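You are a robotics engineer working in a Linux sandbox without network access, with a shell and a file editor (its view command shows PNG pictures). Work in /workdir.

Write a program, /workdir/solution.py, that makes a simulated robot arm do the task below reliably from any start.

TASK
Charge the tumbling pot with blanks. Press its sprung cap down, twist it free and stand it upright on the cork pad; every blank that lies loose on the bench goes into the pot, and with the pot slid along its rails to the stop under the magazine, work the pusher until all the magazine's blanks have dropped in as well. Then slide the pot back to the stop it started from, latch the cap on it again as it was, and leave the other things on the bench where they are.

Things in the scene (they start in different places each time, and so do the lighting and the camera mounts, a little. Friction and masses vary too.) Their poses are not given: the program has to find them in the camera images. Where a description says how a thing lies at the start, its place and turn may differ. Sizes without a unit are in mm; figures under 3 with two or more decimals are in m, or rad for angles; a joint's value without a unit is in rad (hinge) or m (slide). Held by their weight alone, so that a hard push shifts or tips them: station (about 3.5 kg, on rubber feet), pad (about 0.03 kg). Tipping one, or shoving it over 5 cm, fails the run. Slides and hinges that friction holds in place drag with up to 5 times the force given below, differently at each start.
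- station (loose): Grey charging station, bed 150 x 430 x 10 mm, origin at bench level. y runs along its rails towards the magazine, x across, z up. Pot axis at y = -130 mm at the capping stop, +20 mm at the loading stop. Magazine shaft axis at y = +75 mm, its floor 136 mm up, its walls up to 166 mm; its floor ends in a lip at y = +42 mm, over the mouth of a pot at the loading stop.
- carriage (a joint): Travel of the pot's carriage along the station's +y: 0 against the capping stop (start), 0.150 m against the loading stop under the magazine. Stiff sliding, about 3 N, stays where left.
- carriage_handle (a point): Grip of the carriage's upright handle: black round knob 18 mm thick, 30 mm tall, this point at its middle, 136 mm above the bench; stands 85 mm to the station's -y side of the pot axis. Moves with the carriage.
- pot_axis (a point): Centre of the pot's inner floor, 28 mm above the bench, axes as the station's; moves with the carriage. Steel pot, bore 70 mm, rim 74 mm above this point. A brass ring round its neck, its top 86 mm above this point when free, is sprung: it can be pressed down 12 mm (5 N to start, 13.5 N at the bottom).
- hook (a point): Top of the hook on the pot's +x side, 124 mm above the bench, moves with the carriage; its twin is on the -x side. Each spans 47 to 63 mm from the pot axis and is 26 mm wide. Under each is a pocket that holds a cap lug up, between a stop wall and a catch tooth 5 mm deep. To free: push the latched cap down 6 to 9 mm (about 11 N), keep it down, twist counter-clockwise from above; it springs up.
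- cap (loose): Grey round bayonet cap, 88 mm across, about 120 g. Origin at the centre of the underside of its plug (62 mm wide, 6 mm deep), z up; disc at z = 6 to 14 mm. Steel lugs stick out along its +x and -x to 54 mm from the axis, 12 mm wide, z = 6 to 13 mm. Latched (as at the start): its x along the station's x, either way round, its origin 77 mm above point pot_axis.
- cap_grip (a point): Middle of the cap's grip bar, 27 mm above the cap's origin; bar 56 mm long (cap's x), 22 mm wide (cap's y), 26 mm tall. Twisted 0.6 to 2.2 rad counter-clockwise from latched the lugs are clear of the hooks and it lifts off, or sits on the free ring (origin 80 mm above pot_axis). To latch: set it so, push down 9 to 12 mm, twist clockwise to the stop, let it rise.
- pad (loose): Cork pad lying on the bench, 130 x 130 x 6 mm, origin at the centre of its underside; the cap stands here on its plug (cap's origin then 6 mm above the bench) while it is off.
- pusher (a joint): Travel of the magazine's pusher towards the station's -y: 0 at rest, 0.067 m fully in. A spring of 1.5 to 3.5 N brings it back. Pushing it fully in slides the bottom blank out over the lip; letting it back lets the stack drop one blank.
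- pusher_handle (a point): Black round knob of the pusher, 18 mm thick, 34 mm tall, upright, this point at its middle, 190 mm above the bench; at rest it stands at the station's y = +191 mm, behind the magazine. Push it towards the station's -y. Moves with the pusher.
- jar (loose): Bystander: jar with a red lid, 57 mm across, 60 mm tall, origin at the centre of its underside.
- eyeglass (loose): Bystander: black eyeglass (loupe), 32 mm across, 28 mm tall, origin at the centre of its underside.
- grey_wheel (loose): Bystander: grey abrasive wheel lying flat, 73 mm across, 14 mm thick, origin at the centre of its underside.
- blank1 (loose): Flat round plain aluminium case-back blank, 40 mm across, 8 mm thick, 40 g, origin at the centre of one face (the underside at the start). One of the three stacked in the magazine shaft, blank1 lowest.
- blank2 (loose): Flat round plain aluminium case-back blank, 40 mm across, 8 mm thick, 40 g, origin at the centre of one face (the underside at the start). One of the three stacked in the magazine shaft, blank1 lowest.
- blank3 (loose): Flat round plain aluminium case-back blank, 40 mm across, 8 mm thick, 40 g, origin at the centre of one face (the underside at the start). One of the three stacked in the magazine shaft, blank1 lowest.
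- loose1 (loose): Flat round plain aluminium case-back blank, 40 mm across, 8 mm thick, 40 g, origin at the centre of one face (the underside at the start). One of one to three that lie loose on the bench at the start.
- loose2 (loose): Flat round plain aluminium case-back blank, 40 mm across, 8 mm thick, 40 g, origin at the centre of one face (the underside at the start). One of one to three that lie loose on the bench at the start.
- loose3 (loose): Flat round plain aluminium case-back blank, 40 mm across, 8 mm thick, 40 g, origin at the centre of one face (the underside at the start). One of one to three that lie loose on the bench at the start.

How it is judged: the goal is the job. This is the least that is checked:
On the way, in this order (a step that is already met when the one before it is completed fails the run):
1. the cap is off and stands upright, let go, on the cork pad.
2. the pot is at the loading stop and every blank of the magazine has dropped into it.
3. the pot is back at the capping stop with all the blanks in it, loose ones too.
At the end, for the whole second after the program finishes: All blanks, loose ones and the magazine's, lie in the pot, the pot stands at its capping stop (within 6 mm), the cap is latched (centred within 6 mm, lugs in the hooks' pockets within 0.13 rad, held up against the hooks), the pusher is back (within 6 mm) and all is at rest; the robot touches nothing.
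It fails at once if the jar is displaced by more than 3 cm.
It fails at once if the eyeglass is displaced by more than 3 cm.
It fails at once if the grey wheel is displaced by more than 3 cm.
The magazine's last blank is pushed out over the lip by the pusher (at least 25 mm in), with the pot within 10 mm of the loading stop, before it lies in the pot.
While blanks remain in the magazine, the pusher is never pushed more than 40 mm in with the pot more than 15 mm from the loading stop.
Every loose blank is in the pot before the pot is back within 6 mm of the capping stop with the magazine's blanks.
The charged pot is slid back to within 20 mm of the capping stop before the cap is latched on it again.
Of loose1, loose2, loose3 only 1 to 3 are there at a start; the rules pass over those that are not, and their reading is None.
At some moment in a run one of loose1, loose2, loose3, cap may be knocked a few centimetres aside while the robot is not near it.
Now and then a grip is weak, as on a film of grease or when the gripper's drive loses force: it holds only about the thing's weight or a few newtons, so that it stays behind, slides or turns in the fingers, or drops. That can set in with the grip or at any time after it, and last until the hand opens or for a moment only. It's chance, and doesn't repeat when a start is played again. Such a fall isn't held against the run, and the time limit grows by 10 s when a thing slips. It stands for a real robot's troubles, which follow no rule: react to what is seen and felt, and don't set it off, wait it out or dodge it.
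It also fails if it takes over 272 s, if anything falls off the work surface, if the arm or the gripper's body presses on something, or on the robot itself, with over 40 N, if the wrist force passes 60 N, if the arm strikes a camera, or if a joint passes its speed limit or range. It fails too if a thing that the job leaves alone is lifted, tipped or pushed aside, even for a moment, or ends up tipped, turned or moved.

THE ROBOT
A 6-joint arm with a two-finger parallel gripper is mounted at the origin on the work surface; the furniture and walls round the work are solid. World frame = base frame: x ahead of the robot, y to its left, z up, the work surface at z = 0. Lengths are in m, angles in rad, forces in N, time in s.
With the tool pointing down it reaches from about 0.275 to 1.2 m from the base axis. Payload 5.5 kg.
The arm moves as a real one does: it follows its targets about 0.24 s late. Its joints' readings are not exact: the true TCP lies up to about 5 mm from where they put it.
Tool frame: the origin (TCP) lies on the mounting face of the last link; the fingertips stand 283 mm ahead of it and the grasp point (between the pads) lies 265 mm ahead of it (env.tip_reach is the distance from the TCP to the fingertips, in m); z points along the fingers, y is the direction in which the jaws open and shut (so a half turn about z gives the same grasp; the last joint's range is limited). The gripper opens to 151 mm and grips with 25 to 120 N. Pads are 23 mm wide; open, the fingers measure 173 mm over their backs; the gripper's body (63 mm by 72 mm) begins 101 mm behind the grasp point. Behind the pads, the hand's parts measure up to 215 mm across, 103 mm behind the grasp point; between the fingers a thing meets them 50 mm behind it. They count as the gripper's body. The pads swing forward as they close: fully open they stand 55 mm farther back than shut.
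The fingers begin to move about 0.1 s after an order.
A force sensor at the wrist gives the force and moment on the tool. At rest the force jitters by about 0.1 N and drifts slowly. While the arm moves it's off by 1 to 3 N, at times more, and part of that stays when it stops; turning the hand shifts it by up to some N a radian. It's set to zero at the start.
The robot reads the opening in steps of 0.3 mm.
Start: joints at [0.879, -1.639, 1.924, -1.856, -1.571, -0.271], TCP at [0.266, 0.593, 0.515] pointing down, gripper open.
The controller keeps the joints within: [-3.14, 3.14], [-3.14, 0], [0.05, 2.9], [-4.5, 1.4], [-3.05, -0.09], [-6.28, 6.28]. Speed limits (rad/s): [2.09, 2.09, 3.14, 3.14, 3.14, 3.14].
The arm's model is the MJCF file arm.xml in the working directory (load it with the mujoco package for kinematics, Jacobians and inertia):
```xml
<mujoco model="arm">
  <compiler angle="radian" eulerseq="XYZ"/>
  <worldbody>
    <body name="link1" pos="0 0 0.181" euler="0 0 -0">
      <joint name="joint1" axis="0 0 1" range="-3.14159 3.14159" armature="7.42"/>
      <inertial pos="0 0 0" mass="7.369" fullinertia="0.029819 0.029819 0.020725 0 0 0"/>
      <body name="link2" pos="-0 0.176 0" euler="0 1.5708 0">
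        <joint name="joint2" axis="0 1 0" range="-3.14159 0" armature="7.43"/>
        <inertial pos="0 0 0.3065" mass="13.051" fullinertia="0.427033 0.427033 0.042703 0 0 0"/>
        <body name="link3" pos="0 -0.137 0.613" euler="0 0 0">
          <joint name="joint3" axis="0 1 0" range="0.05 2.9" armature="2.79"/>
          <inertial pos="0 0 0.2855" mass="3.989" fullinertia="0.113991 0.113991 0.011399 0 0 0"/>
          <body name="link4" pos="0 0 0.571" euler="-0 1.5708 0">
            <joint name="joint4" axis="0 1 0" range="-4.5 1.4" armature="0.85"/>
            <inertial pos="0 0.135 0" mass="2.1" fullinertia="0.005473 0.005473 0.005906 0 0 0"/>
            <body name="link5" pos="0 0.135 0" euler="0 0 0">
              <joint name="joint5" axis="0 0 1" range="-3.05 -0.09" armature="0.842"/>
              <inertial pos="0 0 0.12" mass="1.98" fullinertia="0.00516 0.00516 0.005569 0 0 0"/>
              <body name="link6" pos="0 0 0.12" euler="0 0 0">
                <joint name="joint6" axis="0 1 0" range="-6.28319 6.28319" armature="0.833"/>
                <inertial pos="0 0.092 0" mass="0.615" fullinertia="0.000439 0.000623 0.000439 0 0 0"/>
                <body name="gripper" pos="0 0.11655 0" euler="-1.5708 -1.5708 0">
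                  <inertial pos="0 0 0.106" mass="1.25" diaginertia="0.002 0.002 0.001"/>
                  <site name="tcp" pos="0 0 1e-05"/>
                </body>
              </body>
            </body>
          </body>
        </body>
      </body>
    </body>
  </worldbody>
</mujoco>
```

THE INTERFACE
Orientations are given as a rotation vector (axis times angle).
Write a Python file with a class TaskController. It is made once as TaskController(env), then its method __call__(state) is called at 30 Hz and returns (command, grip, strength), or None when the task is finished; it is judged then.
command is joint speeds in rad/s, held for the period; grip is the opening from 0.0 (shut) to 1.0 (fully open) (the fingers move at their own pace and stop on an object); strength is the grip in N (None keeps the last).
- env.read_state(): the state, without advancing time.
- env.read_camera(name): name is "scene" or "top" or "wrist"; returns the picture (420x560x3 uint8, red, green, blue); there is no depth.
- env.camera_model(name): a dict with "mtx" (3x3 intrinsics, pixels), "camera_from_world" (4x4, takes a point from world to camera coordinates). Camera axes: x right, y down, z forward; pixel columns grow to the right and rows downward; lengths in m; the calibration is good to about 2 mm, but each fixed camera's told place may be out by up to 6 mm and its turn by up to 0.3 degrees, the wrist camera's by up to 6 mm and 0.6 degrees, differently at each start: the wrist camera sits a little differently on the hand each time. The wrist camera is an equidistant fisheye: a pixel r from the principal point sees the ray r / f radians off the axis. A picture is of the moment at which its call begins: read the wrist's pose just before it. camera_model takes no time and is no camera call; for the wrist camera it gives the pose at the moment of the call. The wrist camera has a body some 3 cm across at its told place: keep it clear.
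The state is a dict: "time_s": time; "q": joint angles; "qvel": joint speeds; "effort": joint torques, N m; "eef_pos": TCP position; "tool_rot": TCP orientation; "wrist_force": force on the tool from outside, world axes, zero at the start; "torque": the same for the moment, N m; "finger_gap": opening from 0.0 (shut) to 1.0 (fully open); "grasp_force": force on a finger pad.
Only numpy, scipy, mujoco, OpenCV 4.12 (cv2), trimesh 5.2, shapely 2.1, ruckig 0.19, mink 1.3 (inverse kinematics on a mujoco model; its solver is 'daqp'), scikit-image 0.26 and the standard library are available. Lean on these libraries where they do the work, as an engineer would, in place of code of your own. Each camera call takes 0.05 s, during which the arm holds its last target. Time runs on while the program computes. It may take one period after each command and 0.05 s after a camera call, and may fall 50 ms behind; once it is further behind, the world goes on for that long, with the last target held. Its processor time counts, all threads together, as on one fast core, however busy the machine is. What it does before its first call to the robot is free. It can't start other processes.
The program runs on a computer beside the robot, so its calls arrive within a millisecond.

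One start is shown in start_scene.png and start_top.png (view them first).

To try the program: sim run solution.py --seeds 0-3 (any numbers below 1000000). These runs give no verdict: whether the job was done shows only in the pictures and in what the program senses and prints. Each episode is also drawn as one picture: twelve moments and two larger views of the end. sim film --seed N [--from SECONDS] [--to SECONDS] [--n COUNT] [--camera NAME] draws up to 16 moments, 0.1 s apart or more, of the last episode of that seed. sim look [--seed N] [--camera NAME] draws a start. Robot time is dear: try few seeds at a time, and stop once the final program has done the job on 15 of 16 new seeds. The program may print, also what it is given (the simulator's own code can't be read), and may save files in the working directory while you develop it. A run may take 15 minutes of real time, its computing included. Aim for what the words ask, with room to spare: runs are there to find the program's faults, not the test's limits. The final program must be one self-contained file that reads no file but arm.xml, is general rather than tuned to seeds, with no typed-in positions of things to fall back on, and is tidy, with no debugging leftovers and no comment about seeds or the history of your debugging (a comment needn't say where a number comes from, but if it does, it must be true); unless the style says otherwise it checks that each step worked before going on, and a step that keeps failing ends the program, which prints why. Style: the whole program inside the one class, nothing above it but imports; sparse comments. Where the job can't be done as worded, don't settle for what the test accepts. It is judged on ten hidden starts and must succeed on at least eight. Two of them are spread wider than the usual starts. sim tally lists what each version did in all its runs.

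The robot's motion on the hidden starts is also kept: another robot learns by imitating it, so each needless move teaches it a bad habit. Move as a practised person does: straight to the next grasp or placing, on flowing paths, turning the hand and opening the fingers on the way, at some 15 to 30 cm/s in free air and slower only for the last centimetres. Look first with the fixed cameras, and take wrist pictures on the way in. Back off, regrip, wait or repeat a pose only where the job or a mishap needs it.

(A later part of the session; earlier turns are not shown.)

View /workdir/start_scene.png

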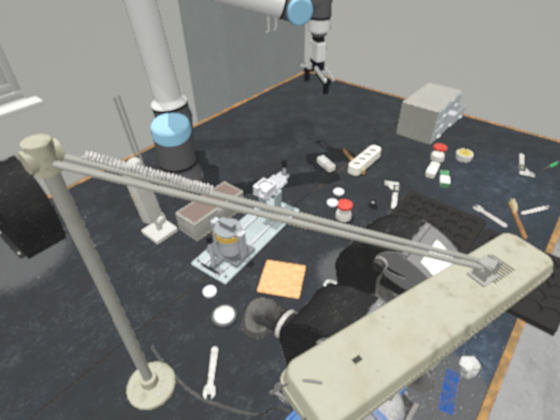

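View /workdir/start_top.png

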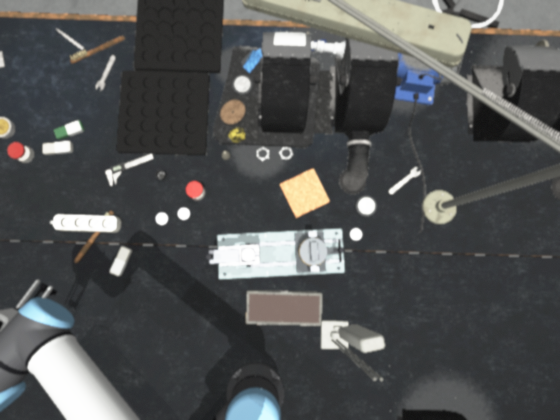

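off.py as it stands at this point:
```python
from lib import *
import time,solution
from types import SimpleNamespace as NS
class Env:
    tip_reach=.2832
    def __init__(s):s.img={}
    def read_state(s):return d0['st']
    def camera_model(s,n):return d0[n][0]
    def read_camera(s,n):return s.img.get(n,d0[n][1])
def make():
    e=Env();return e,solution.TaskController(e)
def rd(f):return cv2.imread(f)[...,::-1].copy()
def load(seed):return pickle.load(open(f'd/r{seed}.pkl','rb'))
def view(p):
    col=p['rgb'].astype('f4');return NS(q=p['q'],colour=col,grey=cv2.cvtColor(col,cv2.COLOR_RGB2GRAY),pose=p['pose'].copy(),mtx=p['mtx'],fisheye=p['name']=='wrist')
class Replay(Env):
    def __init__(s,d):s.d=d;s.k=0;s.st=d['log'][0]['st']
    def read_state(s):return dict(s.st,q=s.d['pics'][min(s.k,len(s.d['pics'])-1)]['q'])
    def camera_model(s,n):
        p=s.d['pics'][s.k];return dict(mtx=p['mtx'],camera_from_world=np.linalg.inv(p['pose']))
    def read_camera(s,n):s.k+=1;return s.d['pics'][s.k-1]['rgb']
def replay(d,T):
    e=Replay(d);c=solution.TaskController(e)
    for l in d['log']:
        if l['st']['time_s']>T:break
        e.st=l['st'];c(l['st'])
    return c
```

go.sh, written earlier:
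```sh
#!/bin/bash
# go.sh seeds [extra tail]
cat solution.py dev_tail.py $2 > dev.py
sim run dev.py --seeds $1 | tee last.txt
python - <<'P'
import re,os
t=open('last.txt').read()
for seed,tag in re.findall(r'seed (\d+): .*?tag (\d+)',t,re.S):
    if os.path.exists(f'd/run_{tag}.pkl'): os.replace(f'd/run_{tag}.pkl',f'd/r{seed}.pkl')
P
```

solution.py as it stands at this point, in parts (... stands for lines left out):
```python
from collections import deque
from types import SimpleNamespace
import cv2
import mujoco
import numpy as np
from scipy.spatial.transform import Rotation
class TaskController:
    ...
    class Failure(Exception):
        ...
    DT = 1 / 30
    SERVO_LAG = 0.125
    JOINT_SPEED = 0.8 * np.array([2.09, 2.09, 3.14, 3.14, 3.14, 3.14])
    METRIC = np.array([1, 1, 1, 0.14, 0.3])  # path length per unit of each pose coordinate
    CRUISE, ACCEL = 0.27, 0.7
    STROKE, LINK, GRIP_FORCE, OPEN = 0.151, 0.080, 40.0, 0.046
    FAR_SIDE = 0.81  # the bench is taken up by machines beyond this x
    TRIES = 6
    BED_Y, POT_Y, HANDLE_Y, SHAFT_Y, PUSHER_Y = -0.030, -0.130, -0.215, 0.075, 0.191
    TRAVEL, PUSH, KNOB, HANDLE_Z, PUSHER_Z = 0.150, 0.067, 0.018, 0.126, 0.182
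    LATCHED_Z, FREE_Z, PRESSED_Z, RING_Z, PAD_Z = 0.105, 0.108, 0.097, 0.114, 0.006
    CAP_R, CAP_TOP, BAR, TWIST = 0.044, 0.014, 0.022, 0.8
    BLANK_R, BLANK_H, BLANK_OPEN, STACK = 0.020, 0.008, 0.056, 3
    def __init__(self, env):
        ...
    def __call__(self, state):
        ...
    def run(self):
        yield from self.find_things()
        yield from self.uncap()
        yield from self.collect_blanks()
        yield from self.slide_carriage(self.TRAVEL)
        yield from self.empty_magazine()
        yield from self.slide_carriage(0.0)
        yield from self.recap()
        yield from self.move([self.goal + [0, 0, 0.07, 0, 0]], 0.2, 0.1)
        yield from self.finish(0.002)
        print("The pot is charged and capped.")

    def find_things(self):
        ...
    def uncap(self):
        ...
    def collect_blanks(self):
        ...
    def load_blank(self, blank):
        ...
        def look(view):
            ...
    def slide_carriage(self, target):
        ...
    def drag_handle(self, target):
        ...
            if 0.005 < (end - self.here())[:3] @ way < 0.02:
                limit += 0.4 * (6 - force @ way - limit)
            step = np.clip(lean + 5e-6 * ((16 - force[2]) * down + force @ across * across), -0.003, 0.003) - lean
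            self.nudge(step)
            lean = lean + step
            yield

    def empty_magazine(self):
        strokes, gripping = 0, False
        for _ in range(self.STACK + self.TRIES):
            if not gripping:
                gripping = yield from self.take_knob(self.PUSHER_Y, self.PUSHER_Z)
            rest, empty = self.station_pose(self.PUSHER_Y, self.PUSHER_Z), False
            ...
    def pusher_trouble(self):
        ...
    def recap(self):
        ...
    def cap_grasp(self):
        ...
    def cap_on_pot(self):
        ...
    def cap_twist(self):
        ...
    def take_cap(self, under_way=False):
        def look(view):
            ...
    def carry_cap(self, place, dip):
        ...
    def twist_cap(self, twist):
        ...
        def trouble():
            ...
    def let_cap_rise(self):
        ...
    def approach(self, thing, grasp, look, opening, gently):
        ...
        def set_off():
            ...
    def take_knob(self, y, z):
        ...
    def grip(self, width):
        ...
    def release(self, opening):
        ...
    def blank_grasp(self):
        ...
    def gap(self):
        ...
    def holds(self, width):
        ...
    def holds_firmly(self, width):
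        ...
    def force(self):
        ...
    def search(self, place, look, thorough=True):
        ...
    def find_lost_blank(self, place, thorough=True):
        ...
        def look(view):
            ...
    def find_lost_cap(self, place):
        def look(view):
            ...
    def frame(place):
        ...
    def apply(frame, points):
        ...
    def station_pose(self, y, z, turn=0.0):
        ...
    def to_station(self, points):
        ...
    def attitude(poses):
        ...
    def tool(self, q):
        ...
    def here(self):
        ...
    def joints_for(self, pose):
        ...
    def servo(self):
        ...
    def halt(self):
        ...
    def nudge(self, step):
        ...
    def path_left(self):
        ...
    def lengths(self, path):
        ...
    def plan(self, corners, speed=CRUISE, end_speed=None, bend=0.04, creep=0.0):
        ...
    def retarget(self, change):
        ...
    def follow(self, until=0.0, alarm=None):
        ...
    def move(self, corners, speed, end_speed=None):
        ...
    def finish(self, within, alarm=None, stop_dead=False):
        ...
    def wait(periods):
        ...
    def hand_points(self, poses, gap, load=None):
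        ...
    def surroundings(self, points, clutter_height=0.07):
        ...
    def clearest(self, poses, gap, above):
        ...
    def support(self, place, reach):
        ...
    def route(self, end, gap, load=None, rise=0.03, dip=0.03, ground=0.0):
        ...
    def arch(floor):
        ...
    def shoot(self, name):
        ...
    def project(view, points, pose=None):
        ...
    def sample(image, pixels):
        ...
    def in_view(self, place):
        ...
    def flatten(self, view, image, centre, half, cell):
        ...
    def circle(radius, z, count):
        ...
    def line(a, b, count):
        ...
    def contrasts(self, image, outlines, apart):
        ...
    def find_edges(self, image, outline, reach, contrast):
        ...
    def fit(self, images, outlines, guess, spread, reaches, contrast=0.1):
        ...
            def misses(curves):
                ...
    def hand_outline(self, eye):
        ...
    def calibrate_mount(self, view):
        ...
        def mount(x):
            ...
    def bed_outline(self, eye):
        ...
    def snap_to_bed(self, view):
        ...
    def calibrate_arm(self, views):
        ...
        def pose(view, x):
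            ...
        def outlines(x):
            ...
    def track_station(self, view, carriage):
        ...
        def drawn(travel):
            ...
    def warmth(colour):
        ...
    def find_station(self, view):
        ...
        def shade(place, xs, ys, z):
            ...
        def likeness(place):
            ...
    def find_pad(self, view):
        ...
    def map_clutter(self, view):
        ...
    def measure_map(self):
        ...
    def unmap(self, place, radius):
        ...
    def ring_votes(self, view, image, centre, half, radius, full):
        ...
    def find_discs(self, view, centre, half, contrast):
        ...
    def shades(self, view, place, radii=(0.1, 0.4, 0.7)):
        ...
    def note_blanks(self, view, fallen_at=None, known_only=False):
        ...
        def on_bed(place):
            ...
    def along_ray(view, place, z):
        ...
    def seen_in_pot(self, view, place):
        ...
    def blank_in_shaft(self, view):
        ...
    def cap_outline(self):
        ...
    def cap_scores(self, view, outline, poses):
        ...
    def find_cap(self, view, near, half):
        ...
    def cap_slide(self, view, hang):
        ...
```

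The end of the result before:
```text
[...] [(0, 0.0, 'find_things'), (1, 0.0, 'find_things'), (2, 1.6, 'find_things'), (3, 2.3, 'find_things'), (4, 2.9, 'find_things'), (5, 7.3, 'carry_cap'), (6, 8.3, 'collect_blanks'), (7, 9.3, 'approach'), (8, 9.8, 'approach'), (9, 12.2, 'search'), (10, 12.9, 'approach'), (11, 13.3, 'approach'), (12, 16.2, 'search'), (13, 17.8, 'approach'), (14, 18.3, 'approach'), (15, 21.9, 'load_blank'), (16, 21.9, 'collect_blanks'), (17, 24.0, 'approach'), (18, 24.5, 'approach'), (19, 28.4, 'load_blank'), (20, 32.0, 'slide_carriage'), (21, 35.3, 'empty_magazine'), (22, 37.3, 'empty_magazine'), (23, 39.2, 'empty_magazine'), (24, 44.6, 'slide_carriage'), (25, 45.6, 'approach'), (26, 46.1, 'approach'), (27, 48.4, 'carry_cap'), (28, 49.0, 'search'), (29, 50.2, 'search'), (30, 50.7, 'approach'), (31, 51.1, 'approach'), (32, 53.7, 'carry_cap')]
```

```bash
cd /workdir; sim film --seed 0 --from 22.9 --to 24.9 --n 12 --camera wrist; python - <<'E'
from off import *
e,c=make();d=load(4);ims=[]
for i in range(27,33):
    p=d['pics'][i];ims.append(cv2.resize(p['rgb'][60:320,170:450,::-1],None,fx=2,fy=2,interpolation=2))
cv2.imwrite('m.png',np.vstack([np.hstack(ims[:3]),np.hstack(ims[3:])]))
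E
cp $(ls -t pics/part_*_0.png | head -1) m2.png
```

View /workdir/m2.png

View /workdir/m.png

```text
picture: /workdir/pics/part_1_0.png
```

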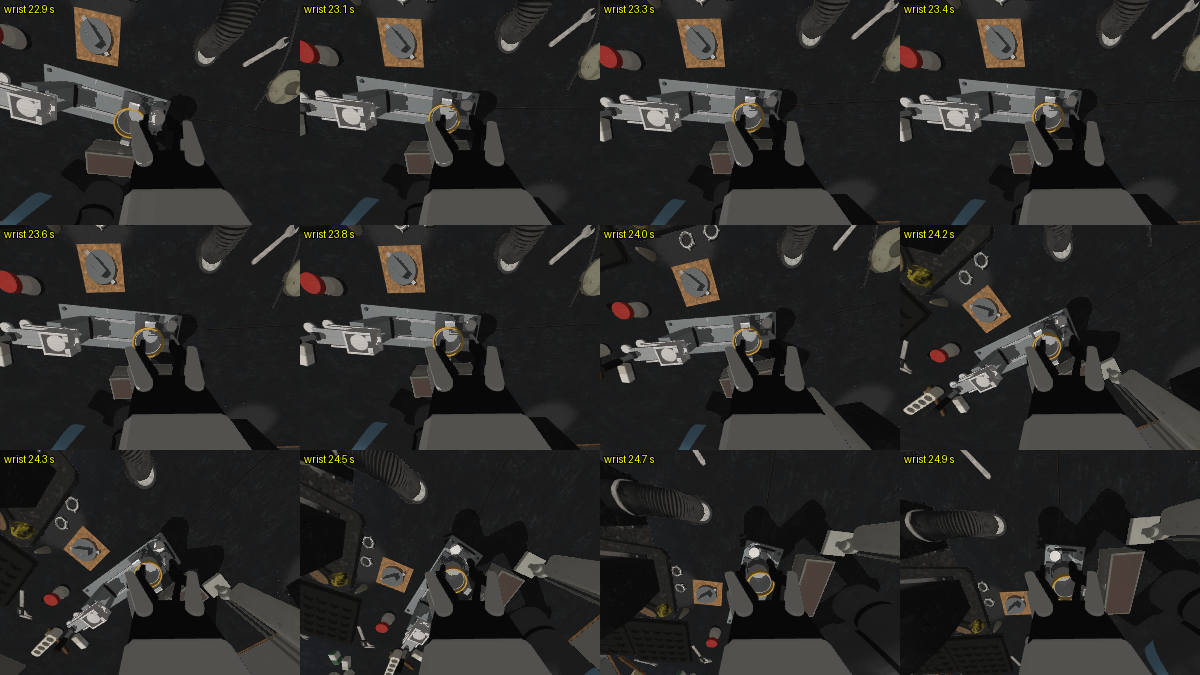

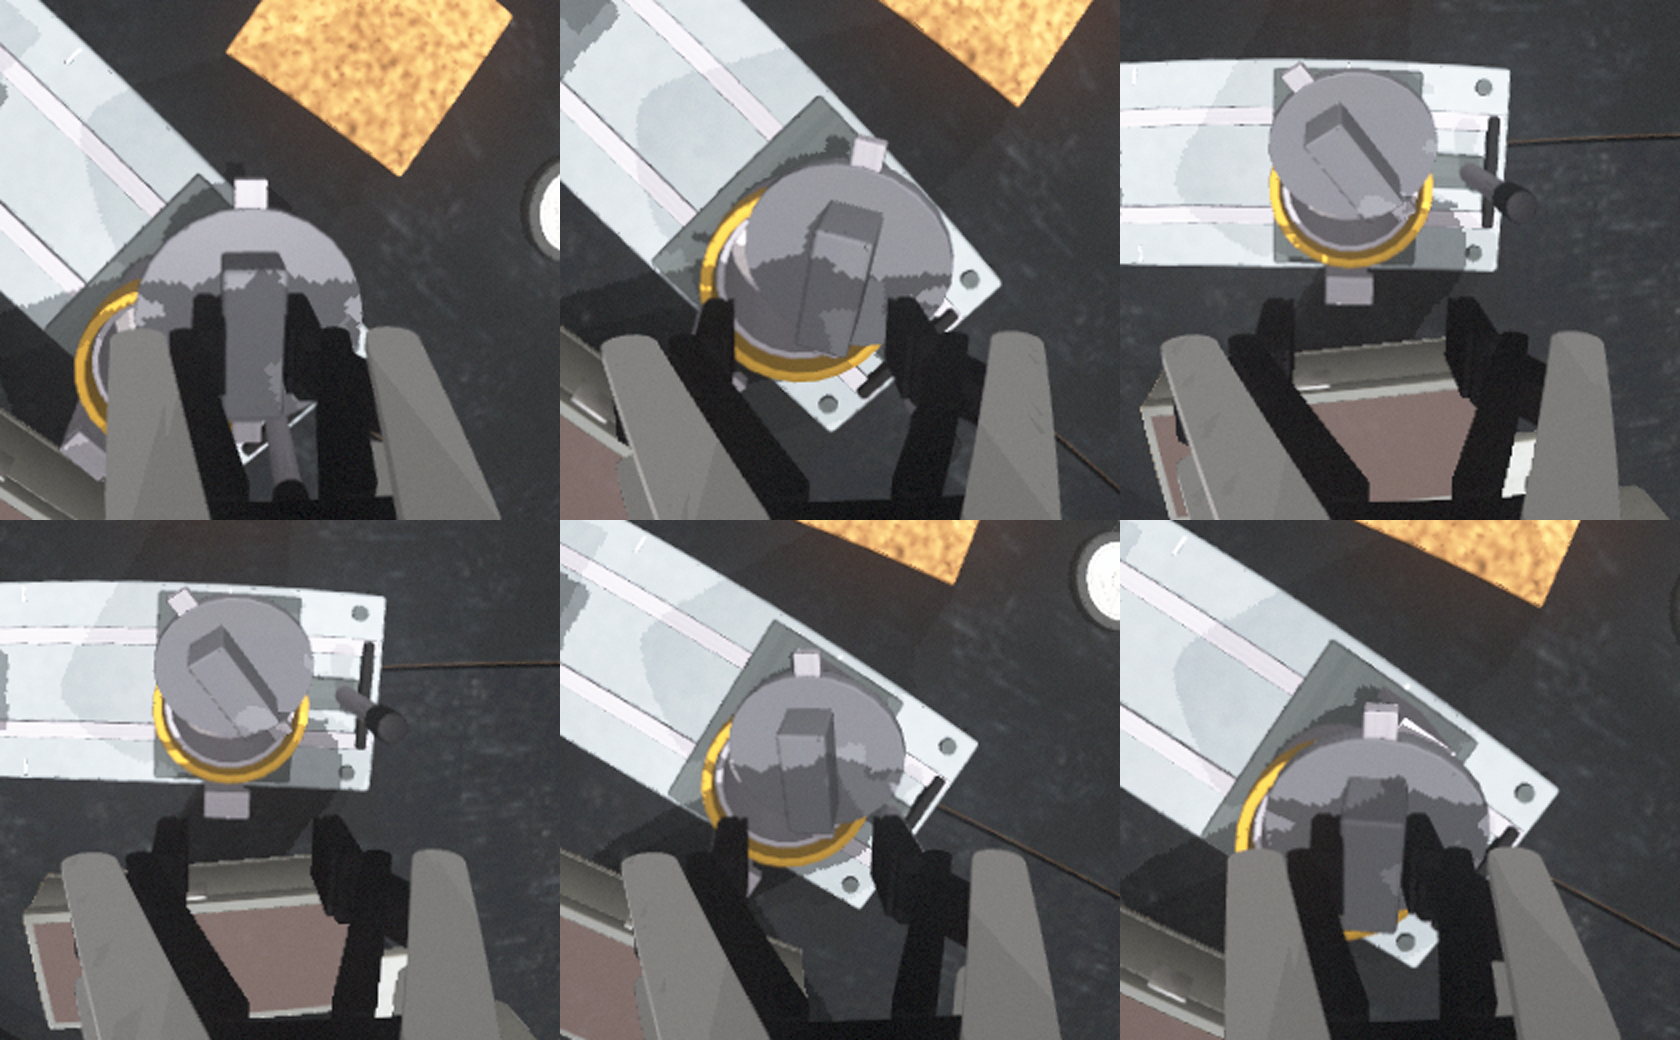

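```bash
cd /workdir; cat > pile.py <<'E'
import mujoco,numpy as np,sys
from multiprocessing import Pool
def trial(a):
    v,seed,off=a;r=np.random.default_rng(seed);mu=r.uniform(.25,.8)
    walls=''.join(f'<geom type="box" size=".003 .006 .037" pos="{.038*np.cos(t)} {.02+.038*np.sin(t)} .065" euler="0 0 {t}"/><geom type="box" size=".00225 .006 .009" pos="{.04275*np.cos(t)} {.02+.04275*np.sin(t)} .105" euler="0 0 {t}"/>' for t in np.arange(24)*np.pi/12)
    B=lambda p:f'<body pos="{p[0]} {p[1]} {p[2]}"><freejoint/><geom type="cylinder" size=".02 .004" mass=".04"/></body>'
    j=lambda:r.normal(0,.0015)
    bl=''.join(B((j()+off[i][0],.02+j()+off[i][1],.033+.0085*i)) for i in range(3))+''.join(B((j()*.3,.075+j()*.3,.1401+.0081*i)) for i in range(3))
    m=mujoco.MjModel.from_xml_string(f'''<mujoco><compiler angle="radian"/><option timestep=".001" cone="elliptic"><flag multiccd="enable"/></option><default><geom friction="{mu}" solref=".006 1"/></default><worldbody><geom type="plane" size="1 1 1" pos="0 0 .028"/>{walls}
    <geom type="box" size=".03 .06 .002" pos="0 .102 .134"/><geom type="box" size=".03 .003 .010" pos="0 .050 .156"/><geom type="box" size=".03 .003 .010" pos="0 .100 .156"/><geom type="box" size=".003 .03 .015" pos=".025 .072 .151"/><geom type="box" size=".003 .03 .015" pos="-.025 .072 .151"/>
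    <body pos="0 .149 .1398"><joint type="slide" axis="0 -1 0" armature="10"/><geom type="box" size=".019 .05 .0033"/></body>{bl}</worldbody></mujoco>''');d=mujoco.MjData(m)
    for k in range(3):
        for sgn,vv in((1,v),(-1,.15)):
            for i in range(5000):
                rem=.066-d.qpos[0] if sgn>0 else d.qpos[0]
                if rem<=0:break
                d.qvel[0]=sgn*min(vv,np.sqrt(.02**2+.7*rem),.01+i*.0007);mujoco.mj_step(m,d)
            for i in range(300):d.qvel[0]=0;mujoco.mj_step(m,d)
    z=d.xpos[2:,2];c=np.abs(d.xmat[2:,8]);return (z+.004*c+.02*np.sqrt(1-np.minimum(c,1)**2)).max()*1e3-28
if __name__=='__main__':
  with Pool(4) as p:
    for off in([(0,0)]*3,[(0,-.01)]*3,[(0,.01)]*3):
      for v in(.04,.08,.15):
        h=np.array(p.map(trial,[(v,s,off) for s in range(40)]));print(off[0],v,np.percentile(h,[10,50,90,100]).round(),(h>68).mean(),flush=True)
E
time python pile.py
python - <<'E'
from off import *
e,c=make();ims=[]
for s in (1,2,3,4,5,28,18,14,21,42):
    d=load(s);P=[p for p in d['pics'] if p['by']=='slide_carriage'][-1:]+[p for p in d['pics'] if p['by']=='empty_magazine'][-1:]
    for p in P:
        c.station=p['station'];v=view(p);im,_=c.flatten(v,v.colour,c.station_pose(-.13+(.15 if p['by'][0]=='e' else 0),.114),(.05,.05),.0005);im=im[...,::-1].astype('u1').copy();cv2.putText(im,str(s),(0,14),0,.5,(0,0,255));ims.append(im)
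cv2.imwrite('m.png',np.vstack([np.hstack(ims[0:10:2]),np.hstack(ims[1:10:2]),np.hstack(ims[10::2]),np.hstack(ims[11::2])]))
E
```

View /workdir/m.png

```text
(0, 0) 0.04 [48. 48. 80. 80.] 0.35
(0, 0) 0.08 [48. 64. 80. 80.] 0.45
(0, 0) 0.15 [48. 67. 77. 80.] 0.475
(0, -0.01) 0.04 [40. 48. 80. 80.] 0.225
(0, -0.01) 0.08 [47. 60. 80. 80.] 0.4
(0, -0.01) 0.15 [48. 69. 75. 80.] 0.55
(0, 0.01) 0.04 [49. 51. 53. 72.] 0.05
(0, 0.01) 0.08 [50. 53. 63. 70.] 0.025
(0, 0.01) 0.15 [48. 56. 70. 77.] 0.15

real	1m54.454s
user	6m7.941s
sys	0m0.193s
```

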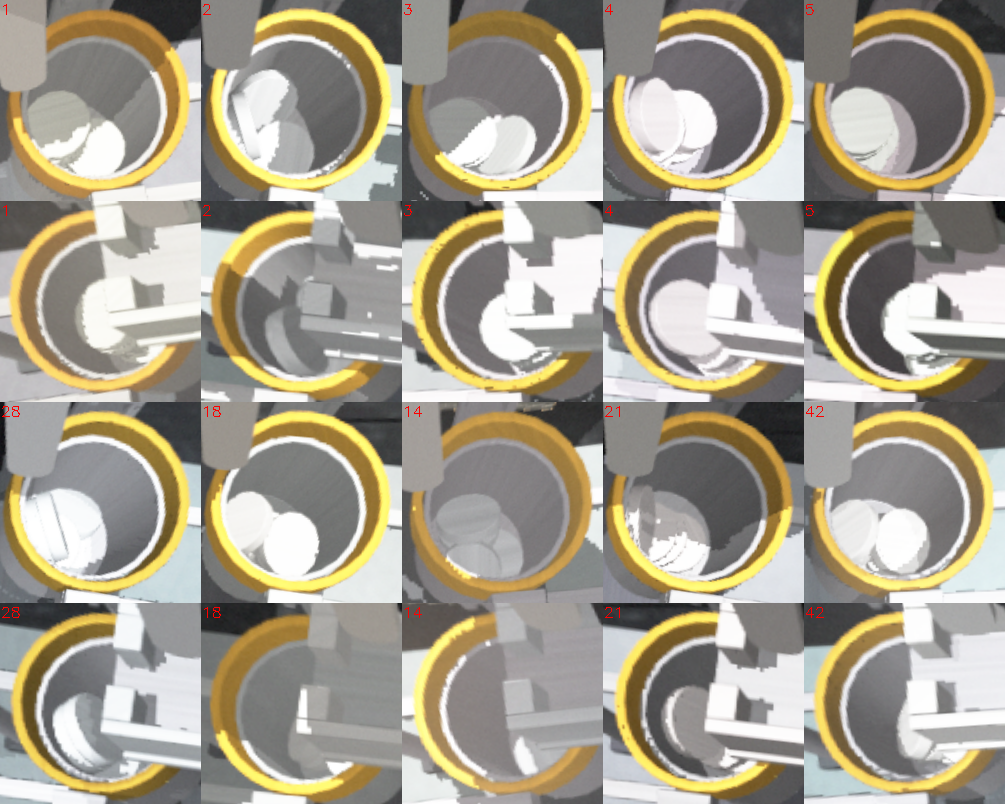

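```bash
cd /workdir; python - <<'E'
t=open('pile.py').read()
t=t.replace('timestep=".001"','timestep=".002"').replace("i*.0007","i*.0014").replace("range(300)","range(170)").replace('solref=".006 1"','solref="{r.uniform(.004,.012)} {r.uniform(.6,1)}"').replace("for i in range(3))+''","for i in range(len(off)))+''")
t=t.replace("return (z+.004*c+.02*np.sqrt(1-np.minimum(c,1)**2)).max()*1e3-28","h=(z+.004*c+.02*np.sqrt(1-np.minimum(c,1)**2))*1e3-28;return h.max(),d.xpos[2+h.argmax(),1]*1e3-20")
t=t[:t.index("    for off in(")]+'''    for off in eval(sys.argv[1]):
      for v in eval(sys.argv[2]):
        o=np.array(p.map(trial,[(v,s,np.array(off)*1e-3) for s in range(int(sys.argv[3]))]));h=o[:,0];print(off,v,np.percentile(h,[10,50,90,100]).round(),'blocked %.2f'%(h>68.5).mean(),'y of top',np.median(o[h>=np.median(h),1]).round(),flush=True)
'''
open('pile.py','w').write(t)
E
time python pile.py "[[(0,0)]*3,[(0,12)]*3,[(8,8)]*3,[(12,0)]*3,[(0,12),(0,-12),(0,12)],[(12,0),(-12,0),(0,12)],[(0,-12),(0,12),(0,12)],[(0,0)]*2,[(0,12)]*2]" "(.03,.06,.1,.15,.22)" 60
```

```text
[(0, 0), (0, 0), (0, 0)] 0.03 [36. 48. 55. 80.] blocked 0.03 y of top -12.0
[(0, 0), (0, 0), (0, 0)] 0.06 [31. 47. 62. 84.] blocked 0.08 y of top -10.0
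[(0, 0), (0, 0), (0, 0)] 0.1 [31. 48. 62. 80.] blocked 0.05 y of top -10.0
[(0, 0), (0, 0), (0, 0)] 0.15 [36. 48. 69. 80.] blocked 0.10 y of top -13.0
[(0, 0), (0, 0), (0, 0)] 0.22 [31. 48. 72. 80.] blocked 0.12 y of top -9.0
[(0, 12), (0, 12), (0, 12)] 0.03 [46. 51. 54. 56.] blocked 0.00 y of top 1.0
[(0, 12), (0, 12), (0, 12)] 0.06 [46. 53. 64. 73.] blocked 0.05 y of top 0.0
[(0, 12), (0, 12), (0, 12)] 0.1 [44. 53. 64. 71.] blocked 0.03 y of top 2.0
[(0, 12), (0, 12), (0, 12)] 0.15 [45. 58. 66. 79.] blocked 0.05 y of top -9.0
[(0, 12), (0, 12), (0, 12)] 0.22 [45. 56. 64. 72.] blocked 0.05 y of top 2.0
[(8, 8), (8, 8), (8, 8)] 0.03 [40. 49. 55. 64.] blocked 0.00 y of top -6.0
[(8, 8), (8, 8), (8, 8)] 0.06 [40. 52. 64. 73.] blocked 0.07 y of top -1.0
[(8, 8), (8, 8), (8, 8)] 0.1 [45. 53. 67. 72.] blocked 0.08 y of top 2.0
[(8, 8), (8, 8), (8, 8)] 0.15 [42. 53. 64. 80.] blocked 0.07 y of top -14.0
[(8, 8), (8, 8), (8, 8)] 0.22 [ 41.  52.  67. 116.] blocked 0.07 y of top 15.0
[(12, 0), (12, 0), (12, 0)] 0.03 [40. 48. 64. 77.] blocked 0.03 y of top -5.0
[(12, 0), (12, 0), (12, 0)] 0.06 [40. 50. 65. 88.] blocked 0.08 y of top -7.0
[(12, 0), (12, 0), (12, 0)] 0.1 [ 40.  54.  73. 116.] blocked 0.17 y of top -13.0
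[(12, 0), (12, 0), (12, 0)] 0.15 [ 40.  52.  64. 116.] blocked 0.08 y of top -9.0
[(12, 0), (12, 0), (12, 0)] 0.22 [41. 53. 64. 72.] blocked 0.03 y of top -6.0
[(0, 12), (0, -12), (0, 12)] 0.03 [50. 55. 61. 78.] blocked 0.08 y of top 15.0
[(0, 12), (0, -12), (0, 12)] 0.06 [51. 64. 74. 81.] blocked 0.37 y of top -15.0
[(0, 12), (0, -12), (0, 12)] 0.1 [51. 62. 73. 79.] blocked 0.33 y of top -17.0
[(0, 12), (0, -12), (0, 12)] 0.15 [52. 61. 72. 80.] blocked 0.25 y of top -16.0
[(0, 12), (0, -12), (0, 12)] 0.22 [54. 62. 74. 81.] blocked 0.22 y of top -17.0
[(12, 0), (-12, 0), (0, 12)] 0.03 [ 47.  50.  58. 117.] blocked 0.05 y of top 0.0
[(12, 0), (-12, 0), (0, 12)] 0.06 [48. 53. 67. 74.] blocked 0.10 y of top 0.0
[(12, 0), (-12, 0), (0, 12)] 0.1 [49. 60. 70. 81.] blocked 0.17 y of top -13.0
[(12, 0), (-12, 0), (0, 12)] 0.15 [50. 60. 72. 80.] blocked 0.17 y of top -9.0
[(12, 0), (-12, 0), (0, 12)] 0.22 [50. 58. 68. 77.] blocked 0.10 y of top -10.0
[(0, -12), (0, 12), (0, 12)] 0.03 [ 47.  49.  55. 116.] blocked 0.05 y of top 16.0
[(0, -12), (0, 12), (0, 12)] 0.06 [47. 54. 70. 83.] blocked 0.20 y of top -14.0
[(0, -12), (0, 12), (0, 12)] 0.1 [48. 59. 73. 79.] blocked 0.32 y of top -17.0
[(0, -12), (0, 12), (0, 12)] 0.15 [48. 63. 73. 81.] blocked 0.23 y of top -15.0
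[(0, -12), (0, 12), (0, 12)] 0.22 [48. 60. 74. 79.] blocked 0.23 y of top -14.0
[(0, 0), (0, 0)] 0.03 [38. 40. 47. 52.] blocked 0.00 y of top 9.0
[(0, 0), (0, 0)] 0.06 [29. 40. 61. 83.] blocked 0.08 y of top -12.0
[(0, 0), (0, 0)] 0.1 [29. 40. 70. 91.] blocked 0.13 y of top -14.0
[(0, 0), (0, 0)] 0.15 [ 28.  40.  72. 116.] blocked 0.15 y of top -4.0
[(0, 0), (0, 0)] 0.22 [ 29.  40.  66. 116.] blocked 0.07 y of top -12.0
[(0, 12), (0, 12)] 0.03 [40. 46. 55. 56.] blocked 0.00 y of top 7.0
[(0, 12), (0, 12)] 0.06 [43. 48. 58. 67.] blocked 0.00 y of top 3.0
[(0, 12), (0, 12)] 0.1 [45. 56. 68. 72.] blocked 0.08 y of top -18.0
[(0, 12), (0, 12)] 0.15 [46. 53. 68. 71.] blocked 0.07 y of top -19.0
[(0, 12), (0, 12)] 0.22 [46. 51. 67. 70.] blocked 0.05 y of top -17.0

real	6m47.571s
user	24m56.579s
sys	0m0.282s
```

```bash
cd /workdir && sed -n 1,470p solution.py
```

```bash
cd /workdir && sed -n '471,$p' solution.py
```

```bash
cd /workdir && cat dev_tail.py inj_tail.py go.sh ed.py show.py pv.py ph.py; cat pile.py; ls; sim tally
```

```text
from collections import deque
from types import SimpleNamespace

import cv2
import mujoco
import numpy as np
from scipy.spatial.transform import Rotation


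class TaskController:
    """Uncaps the pot, charges it with the loose and the magazine's blanks, and caps it again.

    A hand pose is (x, y, z, yaw, tilt): the point where the fingertips meet when shut, the
    heading of the tool's x axis, and the hand's lean about the jaw axis towards that heading.
    """

    class Failure(Exception):
        pass

    DT = 1 / 30
    SERVO_LAG = 0.125
    JOINT_SPEED = 0.8 * np.array([2.09, 2.09, 3.14, 3.14, 3.14, 3.14])
    METRIC = np.array([1, 1, 1, 0.14, 0.3])  # path length per unit of each pose coordinate
    CRUISE, ACCEL = 0.27, 0.7
    STROKE, LINK, GRIP_FORCE, OPEN = 0.151, 0.080, 40.0, 0.046
    FAR_SIDE = 0.81  # the bench is taken up by machines beyond this x
    TRIES = 6

    BED_Y, POT_Y, HANDLE_Y, SHAFT_Y, PUSHER_Y = -0.030, -0.130, -0.215, 0.075, 0.191
    TRAVEL, PUSH, KNOB, HANDLE_Z, PUSHER_Z = 0.150, 0.067, 0.018, 0.126, 0.182
    LATCHED_Z, FREE_Z, PRESSED_Z, RING_Z, PAD_Z = 0.105, 0.108, 0.097, 0.114, 0.006
    CAP_R, CAP_TOP, BAR, TWIST = 0.044, 0.014, 0.022, 0.8
    BLANK_R, BLANK_H, BLANK_OPEN, STACK = 0.020, 0.008, 0.056, 3

    def __init__(self, env):
        cv2.setNumThreads(1)
        self.env = env
        self.model = mujoco.MjModel.from_xml_path("arm.xml")
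        self.data = mujoco.MjData(self.model)
        self.blend = np.hanning(12)[1:-1] / np.hanning(12).sum()
        self.state = env.read_state()
        self.q = np.array(self.state["q"])
        self.bias, self.bias_in_use, self.force_zero = np.zeros(6), np.zeros(6), np.zeros(3)
        self.opening = self.STROKE
        self.queue = deque()
        self.goal = np.zeros(5)
        self.goal = self.smoothed = self.here()
        self.recent = np.tile(self.goal, (len(self.blend), 1))
        self.mount, self.top_shift = None, np.eye(4)
        self.station = self.pad = self.cap = self.clutter = None
        self.carriage = 0.0
        self.blanks = []
        self.job = self.run()

    def __call__(self, state):
        self.state = state
        try:
            next(self.job)
        except StopIteration:
            return None
        except self.Failure as why:
            print(f"Stopped at {state['time_s']:.1f} s: {why}")
            return None
        return self.servo(), self.opening / self.STROKE, self.GRIP_FORCE

    # ---- the job

    def run(self):
        yield from self.find_things()
        yield from self.uncap()
        yield from self.collect_blanks()
        yield from self.slide_carriage(self.TRAVEL)
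        yield from self.empty_magazine()
        yield from self.slide_carriage(0.0)
        yield from self.recap()
        yield from self.move([self.goal + [0, 0, 0.07, 0, 0]], 0.2, 0.1)
        yield from self.finish(0.002)
        print("The pot is charged and capped.")

    def find_things(self):
        """Looks from above, then sharpens the estimates with wrist pictures on the way to the cap."""
        self.calibrate_mount(self.shoot("wrist"))
        top = self.shoot("top")
        self.station = rough = self.find_station(top)
        self.opening = self.OPEN
        over_cap = self.station_pose(self.POT_Y, 0.19)
        self.plan([over_cap + [0, 0, 0.06, 0, 0], over_cap], bend=0.12)
        yield
        self.map_clutter(top)
        views = []
        for left in (0.42, 0.25, 0.10):
            yield from self.follow(until=left)
            views.append(self.shoot("wrist"))
        self.calibrate_arm(views)
        self.top_shift = self.frame(self.station) @ np.linalg.inv(self.frame(rough))
        top.pose = self.top_shift @ top.pose
        self.clutter.to_map = self.clutter.to_map @ np.linalg.inv(self.top_shift)
        self.cap = self.station_pose(self.POT_Y, self.LATCHED_Z)
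        self.plan([self.cap + [0, 0, 0.07, 0, 0], self.cap_grasp()], end_speed=0.03)
        yield
        self.pad = self.find_pad(top)
        for view in (top, *views):
            yield
            self.note_blanks(view)
        if not self.blanks:
            raise self.Failure("no loose blank is to be seen")

    def uncap(self):
        for attempt in range(self.TRIES):
            if not (yield from self.take_cap(under_way=attempt == 0)):
                continue
            if self.cap_on_pot() and self.cap_twist() < 0.65 and not (yield from self.twist_cap(self.TWIST)):
                continue
            places = np.array([(*self.pad, self.PAD_Z, self.goal[3] + turn, 0) for turn in np.linspace(-1.2, 1.2, 13)])
            place = places[self.clearest(places + [0, 0, self.CAP_TOP, 0, 0], self.OPEN, 0.03)]
            if (yield from self.carry_cap(place, dip=0.02)):
                yield from self.release(self.OPEN)
            if np.linalg.norm(self.cap[:2] - self.pad) < 0.025:
                return
        raise self.Failure("the cap could not be brought to the pad")

    def collect_blanks(self):
        failures = 0
        while self.blanks:
            if not failures:
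                self.note_blanks(self.shoot("top"), known_only=True)
            self.blanks.sort(key=lambda blank: np.linalg.norm(blank[:2] - self.goal[:2]))
            failures = 0 if (yield from self.load_blank(self.blanks[0])) else failures + 1
            if failures == self.TRIES:
                raise self.Failure("a loose blank could not be brought to the pot")

    def load_blank(self, blank):
        on_bench = blank[2] == self.BLANK_H

        def look(view):
            return any(seen is blank for seen in self.note_blanks(view, None if on_bench else blank))

        if not (yield from self.approach(blank, self.blank_grasp, look, self.BLANK_OPEN, not on_bench)):
            if not (yield from self.find_lost_blank(self.blanks.pop(0))):
                print("No blank lies where one had been seen, nor anywhere round about.")
            return False
        if not (yield from self.grip(2 * self.BLANK_R)):
            yield from self.release(self.BLANK_OPEN)
            return False
        self.blanks.pop(0)
        mouth = self.station_pose(self.POT_Y, self.RING_Z + 0.005)
        if self.goal[4] != 0:
            mouth[3:] = self.goal[3:]
            mouth[:2] += self.goal[:2] - blank[:2]
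        self.plan(self.route(mouth, 2 * self.BLANK_R, load=(self.BLANK_R, 0.003), dip=0.012), end_speed=0.08)
        if (yield from self.finish(0.003, alarm=lambda: not self.holds(2 * self.BLANK_R))):
            off_axis = np.linalg.norm(self.here()[:2] - mouth[:2])
            if not (yield from self.find_lost_blank(self.here()[:3], off_axis > 0.012)) and off_axis > 0.05:
                raise self.Failure("a blank fell short of the pot and is not to be seen")
            return False
        yield from self.release(0.050)
        self.note_blanks(self.shoot("wrist"))
        return True

    def slide_carriage(self, target):
        for _ in range(self.TRIES):
            if (yield from self.take_knob(self.HANDLE_Y + self.carriage, self.HANDLE_Z)):
                yield from self.drag_handle(target)
            self.opening = self.OPEN
            yield from self.wait(5)
            self.track_station(self.shoot("wrist"), self.to_station(self.here())[1] - self.HANDLE_Y)
            if abs(self.carriage - target) < 0.003:
                self.carriage = target
                return
        raise self.Failure("the carriage would not slide to its stop")

    def drag_handle(self, target):
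        """Leans on the handle while sliding it, as the rails may drag harder than the station's feet hold."""
        across, way = self.frame(self.station)[:3, :2].T * [[1], [np.sign(target - self.carriage)]]
        end = self.goal + np.r_[way * (abs(target - self.carriage) + 0.0015), 0, 0]
        self.plan([end], 0.13, 0.015)
        # Under an upward force the arm gives outwards as well as upwards.
        down = np.r_[-0.5 * self.goal[:2] / np.linalg.norm(self.goal[:2]), -1]
        lean, limit = 0.0012 * down, 26.0
        self.nudge(lean)
        for _ in range(len(self.queue) + 10):
            force = self.force()
            if not self.holds_firmly(self.KNOB) or -force @ way > limit:
                self.halt()
                return
            if 0.005 < (end - self.here())[:3] @ way < 0.02:
                limit += 0.4 * (6 - force @ way - limit)
            step = np.clip(lean + 5e-6 * ((16 - force[2]) * down + force @ across * across), -0.003, 0.003) - lean
            self.nudge(step)
            lean = lean + step
            yield

    def empty_magazine(self):
        strokes, gripping = 0, False
        for _ in range(self.STACK + self.TRIES):
            if not gripping:
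                gripping = yield from self.take_knob(self.PUSHER_Y, self.PUSHER_Z)
            rest, empty = self.station_pose(self.PUSHER_Y, self.PUSHER_Z), False
            if gripping:
                self.plan([self.station_pose(self.PUSHER_Y - self.PUSH + 0.001, self.PUSHER_Z)], 0.15, 0.03)
                yield from self.finish(0.0015, stop_dead=True, alarm=self.pusher_trouble)
                if self.holds(self.KNOB) and self.PUSHER_Y - self.to_station(self.here())[1] > self.PUSH - 0.005:
                    strokes += 1
                    empty = not self.blank_in_shaft(self.shoot("wrist")) and strokes >= self.STACK
                self.plan([rest], 0.15, 0.04)
                yield from self.finish(0.0015)
            gripping = gripping and self.holds_firmly(self.KNOB)
            if empty or not gripping:
                yield from self.release(self.OPEN)
            if empty:
                return
        raise self.Failure("the pusher would not empty the magazine")

    def pusher_trouble(self):
        return not self.holds_firmly(self.KNOB) or self.force() @ self.frame(self.station)[:3, 1] > 12

    def recap(self):
        for _ in range(self.TRIES):
            if not (yield from self.take_cap()):
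                continue
            seat = self.station_pose(self.POT_Y, self.FREE_Z, self.TWIST)
            if not self.cap_on_pot() and not (yield from self.carry_cap(seat, dip=0.04)):
                continue
            if (yield from self.twist_cap(-0.02)) and (yield from self.let_cap_rise()):
                return
        raise self.Failure("the cap could not be latched")

    # ---- handling the cap

    def cap_grasp(self):
        grasp = self.cap + [0, 0, self.CAP_TOP + 0.001, 0, 0]
        if self.cap_on_pot():
            grasp[3] = self.station[2] + self.cap_twist()
            return grasp
        grasp[3] = self.station[2] + (grasp[3] - self.station[2]) % np.pi
        poses = np.array([grasp, grasp - [0, 0, 0, np.pi, 0], grasp + [0, 0, 0, np.pi, 0]])
        poses = poses[np.abs(poses[:, 3]) < 4.5]
        return poses[self.clearest(poses, self.OPEN, self.cap[2] + 0.04)]

    def cap_on_pot(self):
        return np.linalg.norm((self.cap - self.station_pose(self.POT_Y, self.LATCHED_Z))[:3] * [1, 1, 0.4]) < 0.006

    def cap_twist(self):
        return (self.cap[3] - self.station[2] + 0.5) % np.pi - 0.5

    def take_cap(self, under_way=False):
        def look(view):
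            cap = self.find_cap(view, self.cap, 0.11)
            if cap is not None:
                self.cap[:] = cap
            return cap is not None

        if not self.cap_on_pot():
            if not (yield from self.approach(self.cap, self.cap_grasp, look, self.OPEN, self.cap[2] > 0.009)):
                yield from self.find_lost_cap(self.cap)
                return False
        elif not under_way:
            self.opening = self.OPEN
            self.plan(self.route(self.cap_grasp(), self.OPEN), end_speed=0.03)
        if (yield from self.grip(self.BAR)):
            return True
        astray = not self.holds(self.BAR)
        yield from self.release(self.OPEN)
        if astray:
            yield from self.find_lost_cap(self.cap)
        return False

    def carry_cap(self, place, dip):
        """Sets the cap down at the place; if it gets lost on the way, finds it again and returns False."""
        hang = np.array([0, 0, self.goal[2] - self.cap[2], 0, 0])
        rise = self.RING_Z + 0.04 - self.cap[2] if self.cap_on_pot() else 0.03
        self.cap = None
        self.plan(self.route(place + hang, self.BAR, (0.054, 0.018), rise, dip), end_speed=0.025)
        lost = yield from self.follow(until=0.04, alarm=lambda: not self.holds(self.BAR))
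        if not lost:
            slid = self.cap_slide(self.shoot("wrist"), hang[2])
            self.retarget(-slid)
            hang[2] -= slid[2]
            lost = yield from self.follow(until=0.01, alarm=lambda: not self.holds(self.BAR))
        if not lost:
            yield from self.finish(0.001, stop_dead=True, alarm=lambda: self.force()[2] > 7)
        if lost or not self.holds(self.BAR):
            yield from self.find_lost_cap(self.here())
            return False
        self.cap = np.r_[place[:2], self.goal[2] - hang[2], place[3:]]
        return True

    def twist_cap(self, twist):
        """Presses the gripped cap down on the pot and turns it to the twist given."""
        hang, turn = self.goal[2] - self.cap[2], twist - self.cap_twist()
        self.plan([self.goal + [0, 0, self.PRESSED_Z - self.cap[2], 0, 0]], 0.025, 0.015)
        if (yield from self.finish(0.0015, stop_dead=True, alarm=lambda: self.force()[2] > 16)):
            yield from self.move([self.goal + [0, 0, 0.0008, 0, 0]], 0.02)
        self.cap[2] = self.goal[2] - hang
        torque = self.state["torque"][2]

        def trouble():
            return (not self.holds_firmly(self.BAR) or abs(self.state["torque"][2] - torque) > 0.7
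                    or np.linalg.norm(self.force()) > 30)

        self.plan([self.goal + [0, 0, 0, turn, 0]], 0.15, 0.1 if turn > 0 else 0.02)
        yield from self.finish(0.02 if turn > 0 else 0.002, stop_dead=True, alarm=trouble)
        if abs(self.goal[3] - self.cap[3] - turn) < 0.035 and self.holds_firmly(self.BAR):
            self.cap[3] = self.goal[3]
            return True
        yield from self.wait(4)
        # A bar that lags behind the hand wedges the fingers apart.
        lag = np.clip((self.gap() - self.BAR - 0.0005) / 0.025, 0, 0.6) * np.sign(turn)
        self.cap[2:4] = self.FREE_Z, self.here()[3] - lag
        yield from self.release(self.OPEN)
        return False

    def let_cap_rise(self):
        """Lets the cap up; True if the hooks hold it back, and no sooner than their pockets would."""
        pressed = self.here()[2]
        self.plan([self.goal + [0, 0, self.FREE_Z - self.PRESSED_Z + 0.001, 0, 0]], 0.025, 0.012, creep=0.003)
        held = yield from self.finish(0.0004, stop_dead=True, alarm=lambda: self.force()[2] < -3.5)
        latched = held and self.here()[2] - pressed > 0.0045
        self.cap[2] = self.FREE_Z
        yield from self.release(self.OPEN)
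        return latched

    # ---- gripping

    def approach(self, thing, grasp, look, opening, gently):
        """Sets off for grasp(), and corrects the way as look(picture) updates the thing's place."""
        def set_off():
            self.plan(self.route(grasp(), opening, dip=0.05, ground=0.08), end_speed=0.025, creep=0.025 * gently)

        self.opening = opening
        set_off()
        seen = False
        for left in (0.13, 0.035):
            yield from self.follow(until=left + 0.025 * gently)
            while self.path_left() > 0.05 and not self.in_view(thing):
                yield
            before = thing.copy()
            if look(self.shoot("wrist")):
                seen = True
                if np.linalg.norm((thing - before) * self.METRIC[:len(thing)]) < 0.008:
                    self.retarget(thing - before)
                else:
                    set_off()
        if not seen:
            self.queue.clear()
        return seen

    def take_knob(self, y, z):
        self.opening = self.OPEN
        self.plan(self.route(self.station_pose(y, z), self.OPEN), end_speed=0.05)
        return (yield from self.grip(self.KNOB))

    def grip(self, width):
        """Finishes the approach under way and closes the fingers; tells whether they hold the width."""
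        if (yield from self.finish(0.002, stop_dead=True, alarm=lambda: self.force()[2] > 8 and self.path_left() < 0.05)):
            self.plan([self.goal + [0, 0, 0.003, 0, 0]], 0.03)
            yield from self.finish(0.001)
        self.opening = 0.0
        readings = []
        for _ in range(3):
            yield
            readings.append(self.state["wrist_force"])
        self.force_zero = np.mean(readings, axis=0)
        for _ in range(20):
            before = self.gap()
            yield
            if abs(self.gap() - before) < 0.0005 and (self.state["grasp_force"] > 20 or before < 0.002):
                break
        return self.holds_firmly(width)

    def release(self, opening):
        self.opening = opening
        for _ in range(20):
            yield
            if self.gap() > opening - 0.012 and self.state["grasp_force"] < 1:
                break

    def blank_grasp(self):
        """The hand pose at the next blank that keeps clear of its neighbours with the least turning."""
        blank = self.blanks[0]
        yaws, tilts = (part.ravel() for part in np.meshgrid(
            self.station[2] + np.linspace(-1.7, 1.7, 19), [0, 0.2, -0.2, 0.36, -0.36]))
        # A leaning hand grips with the lower corner of its pads.
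        poses = np.c_[blank[0] - 0.015 * tilts * np.cos(yaws), blank[1] - 0.015 * tilts * np.sin(yaws),
                      blank[2] - self.BLANK_H - 0.0005 + 0.011 * np.abs(tilts), yaws, tilts]
        return poses[self.clearest(poses, self.BLANK_OPEN, blank[2] - self.BLANK_H + 0.001)]

    def gap(self):
        return self.state["finger_gap"] * self.STROKE

    def holds(self, width):
        return -0.007 < self.gap() - width < 0.002

    def holds_firmly(self, width):
        return self.holds(width) and self.state["grasp_force"] > 0.4 * self.GRIP_FORCE

    def force(self):
        return self.state["wrist_force"] - self.force_zero

    # ---- mishaps

    def search(self, place, look, thorough=True):
        """Looks for a lost thing from where the hand is, then from higher up round the place."""
        self.opening = self.BLANK_OPEN
        yield from self.finish(0.002)
        yield from self.wait(6)
        if look(self.shoot("wrist")):
            return True
        for offset in ((-0.07, 0), (-0.18, 0.1), (0.05, -0.1)) if thorough else ():
            over = np.array([*(place[:2] + offset), 0.24, self.station[2], 0])
            reach = np.linalg.norm(over[:2])
            over[:2] *= np.clip(reach, 0.38, 0.72) / reach
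            self.plan(self.route(over, self.opening, dip=0), end_speed=0.1)
            yield from self.finish(0.005)
            if look(self.shoot("wrist")) or look(self.shoot("top")):
                return True
        return False

    def find_lost_blank(self, place, thorough=True):
        known = len(self.blanks)

        def look(view):
            self.note_blanks(view, place)
            return len(self.blanks) > known

        return (yield from self.search(place, look, thorough))

    def find_lost_cap(self, place):
        def look(view):
            seat = self.station_pose(self.POT_Y + self.carriage, self.FREE_Z, self.TWIST)
            self.cap = self.find_cap(view, seat, 0.03) if view.fisheye else None
            if self.cap is None:
                self.cap = self.find_cap(view, np.r_[place[:2], self.PAD_Z, seat[3:]], 0.16)
            elif self.cap_on_pot():
                self.cap[:3] = seat[:3]
            return self.cap is not None

        if not (yield from self.search(place, look)):
            raise self.Failure("the cap is lost")

    # ---- frames and kinematics

    @staticmethod
    def frame(place):
        x, y, yaw = place
        c, s = np.cos(yaw), np.sin(yaw)
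        return np.array([[c, -s, 0, x], [s, c, 0, y], [0, 0, 1, 0], [0, 0, 0, 1]])

    @staticmethod
    def apply(frame, points):
        return points @ frame[:3, :3].T + frame[:3, 3]

    def station_pose(self, y, z, turn=0.0):
        return np.array([*self.apply(self.frame(self.station), np.array([0, y, z])), self.station[2] + turn, 0])

    def to_station(self, points):
        return self.apply(np.linalg.inv(self.frame(self.station)), points[..., :3])

    @staticmethod
    def attitude(poses):
        angles = np.stack([poses[..., 3], poses[..., 4], np.full_like(poses[..., 3], np.pi)], -1)
        return Rotation.from_euler("ZYX", angles).as_matrix()

    def tool(self, q):
        self.data.qpos[:] = q
        mujoco.mj_kinematics(self.model, self.data)
        frame = np.eye(4)
        frame[:3, :3], frame[:3, 3] = self.data.site_xmat[0].reshape(3, 3), self.data.site_xpos[0]
        return frame
```

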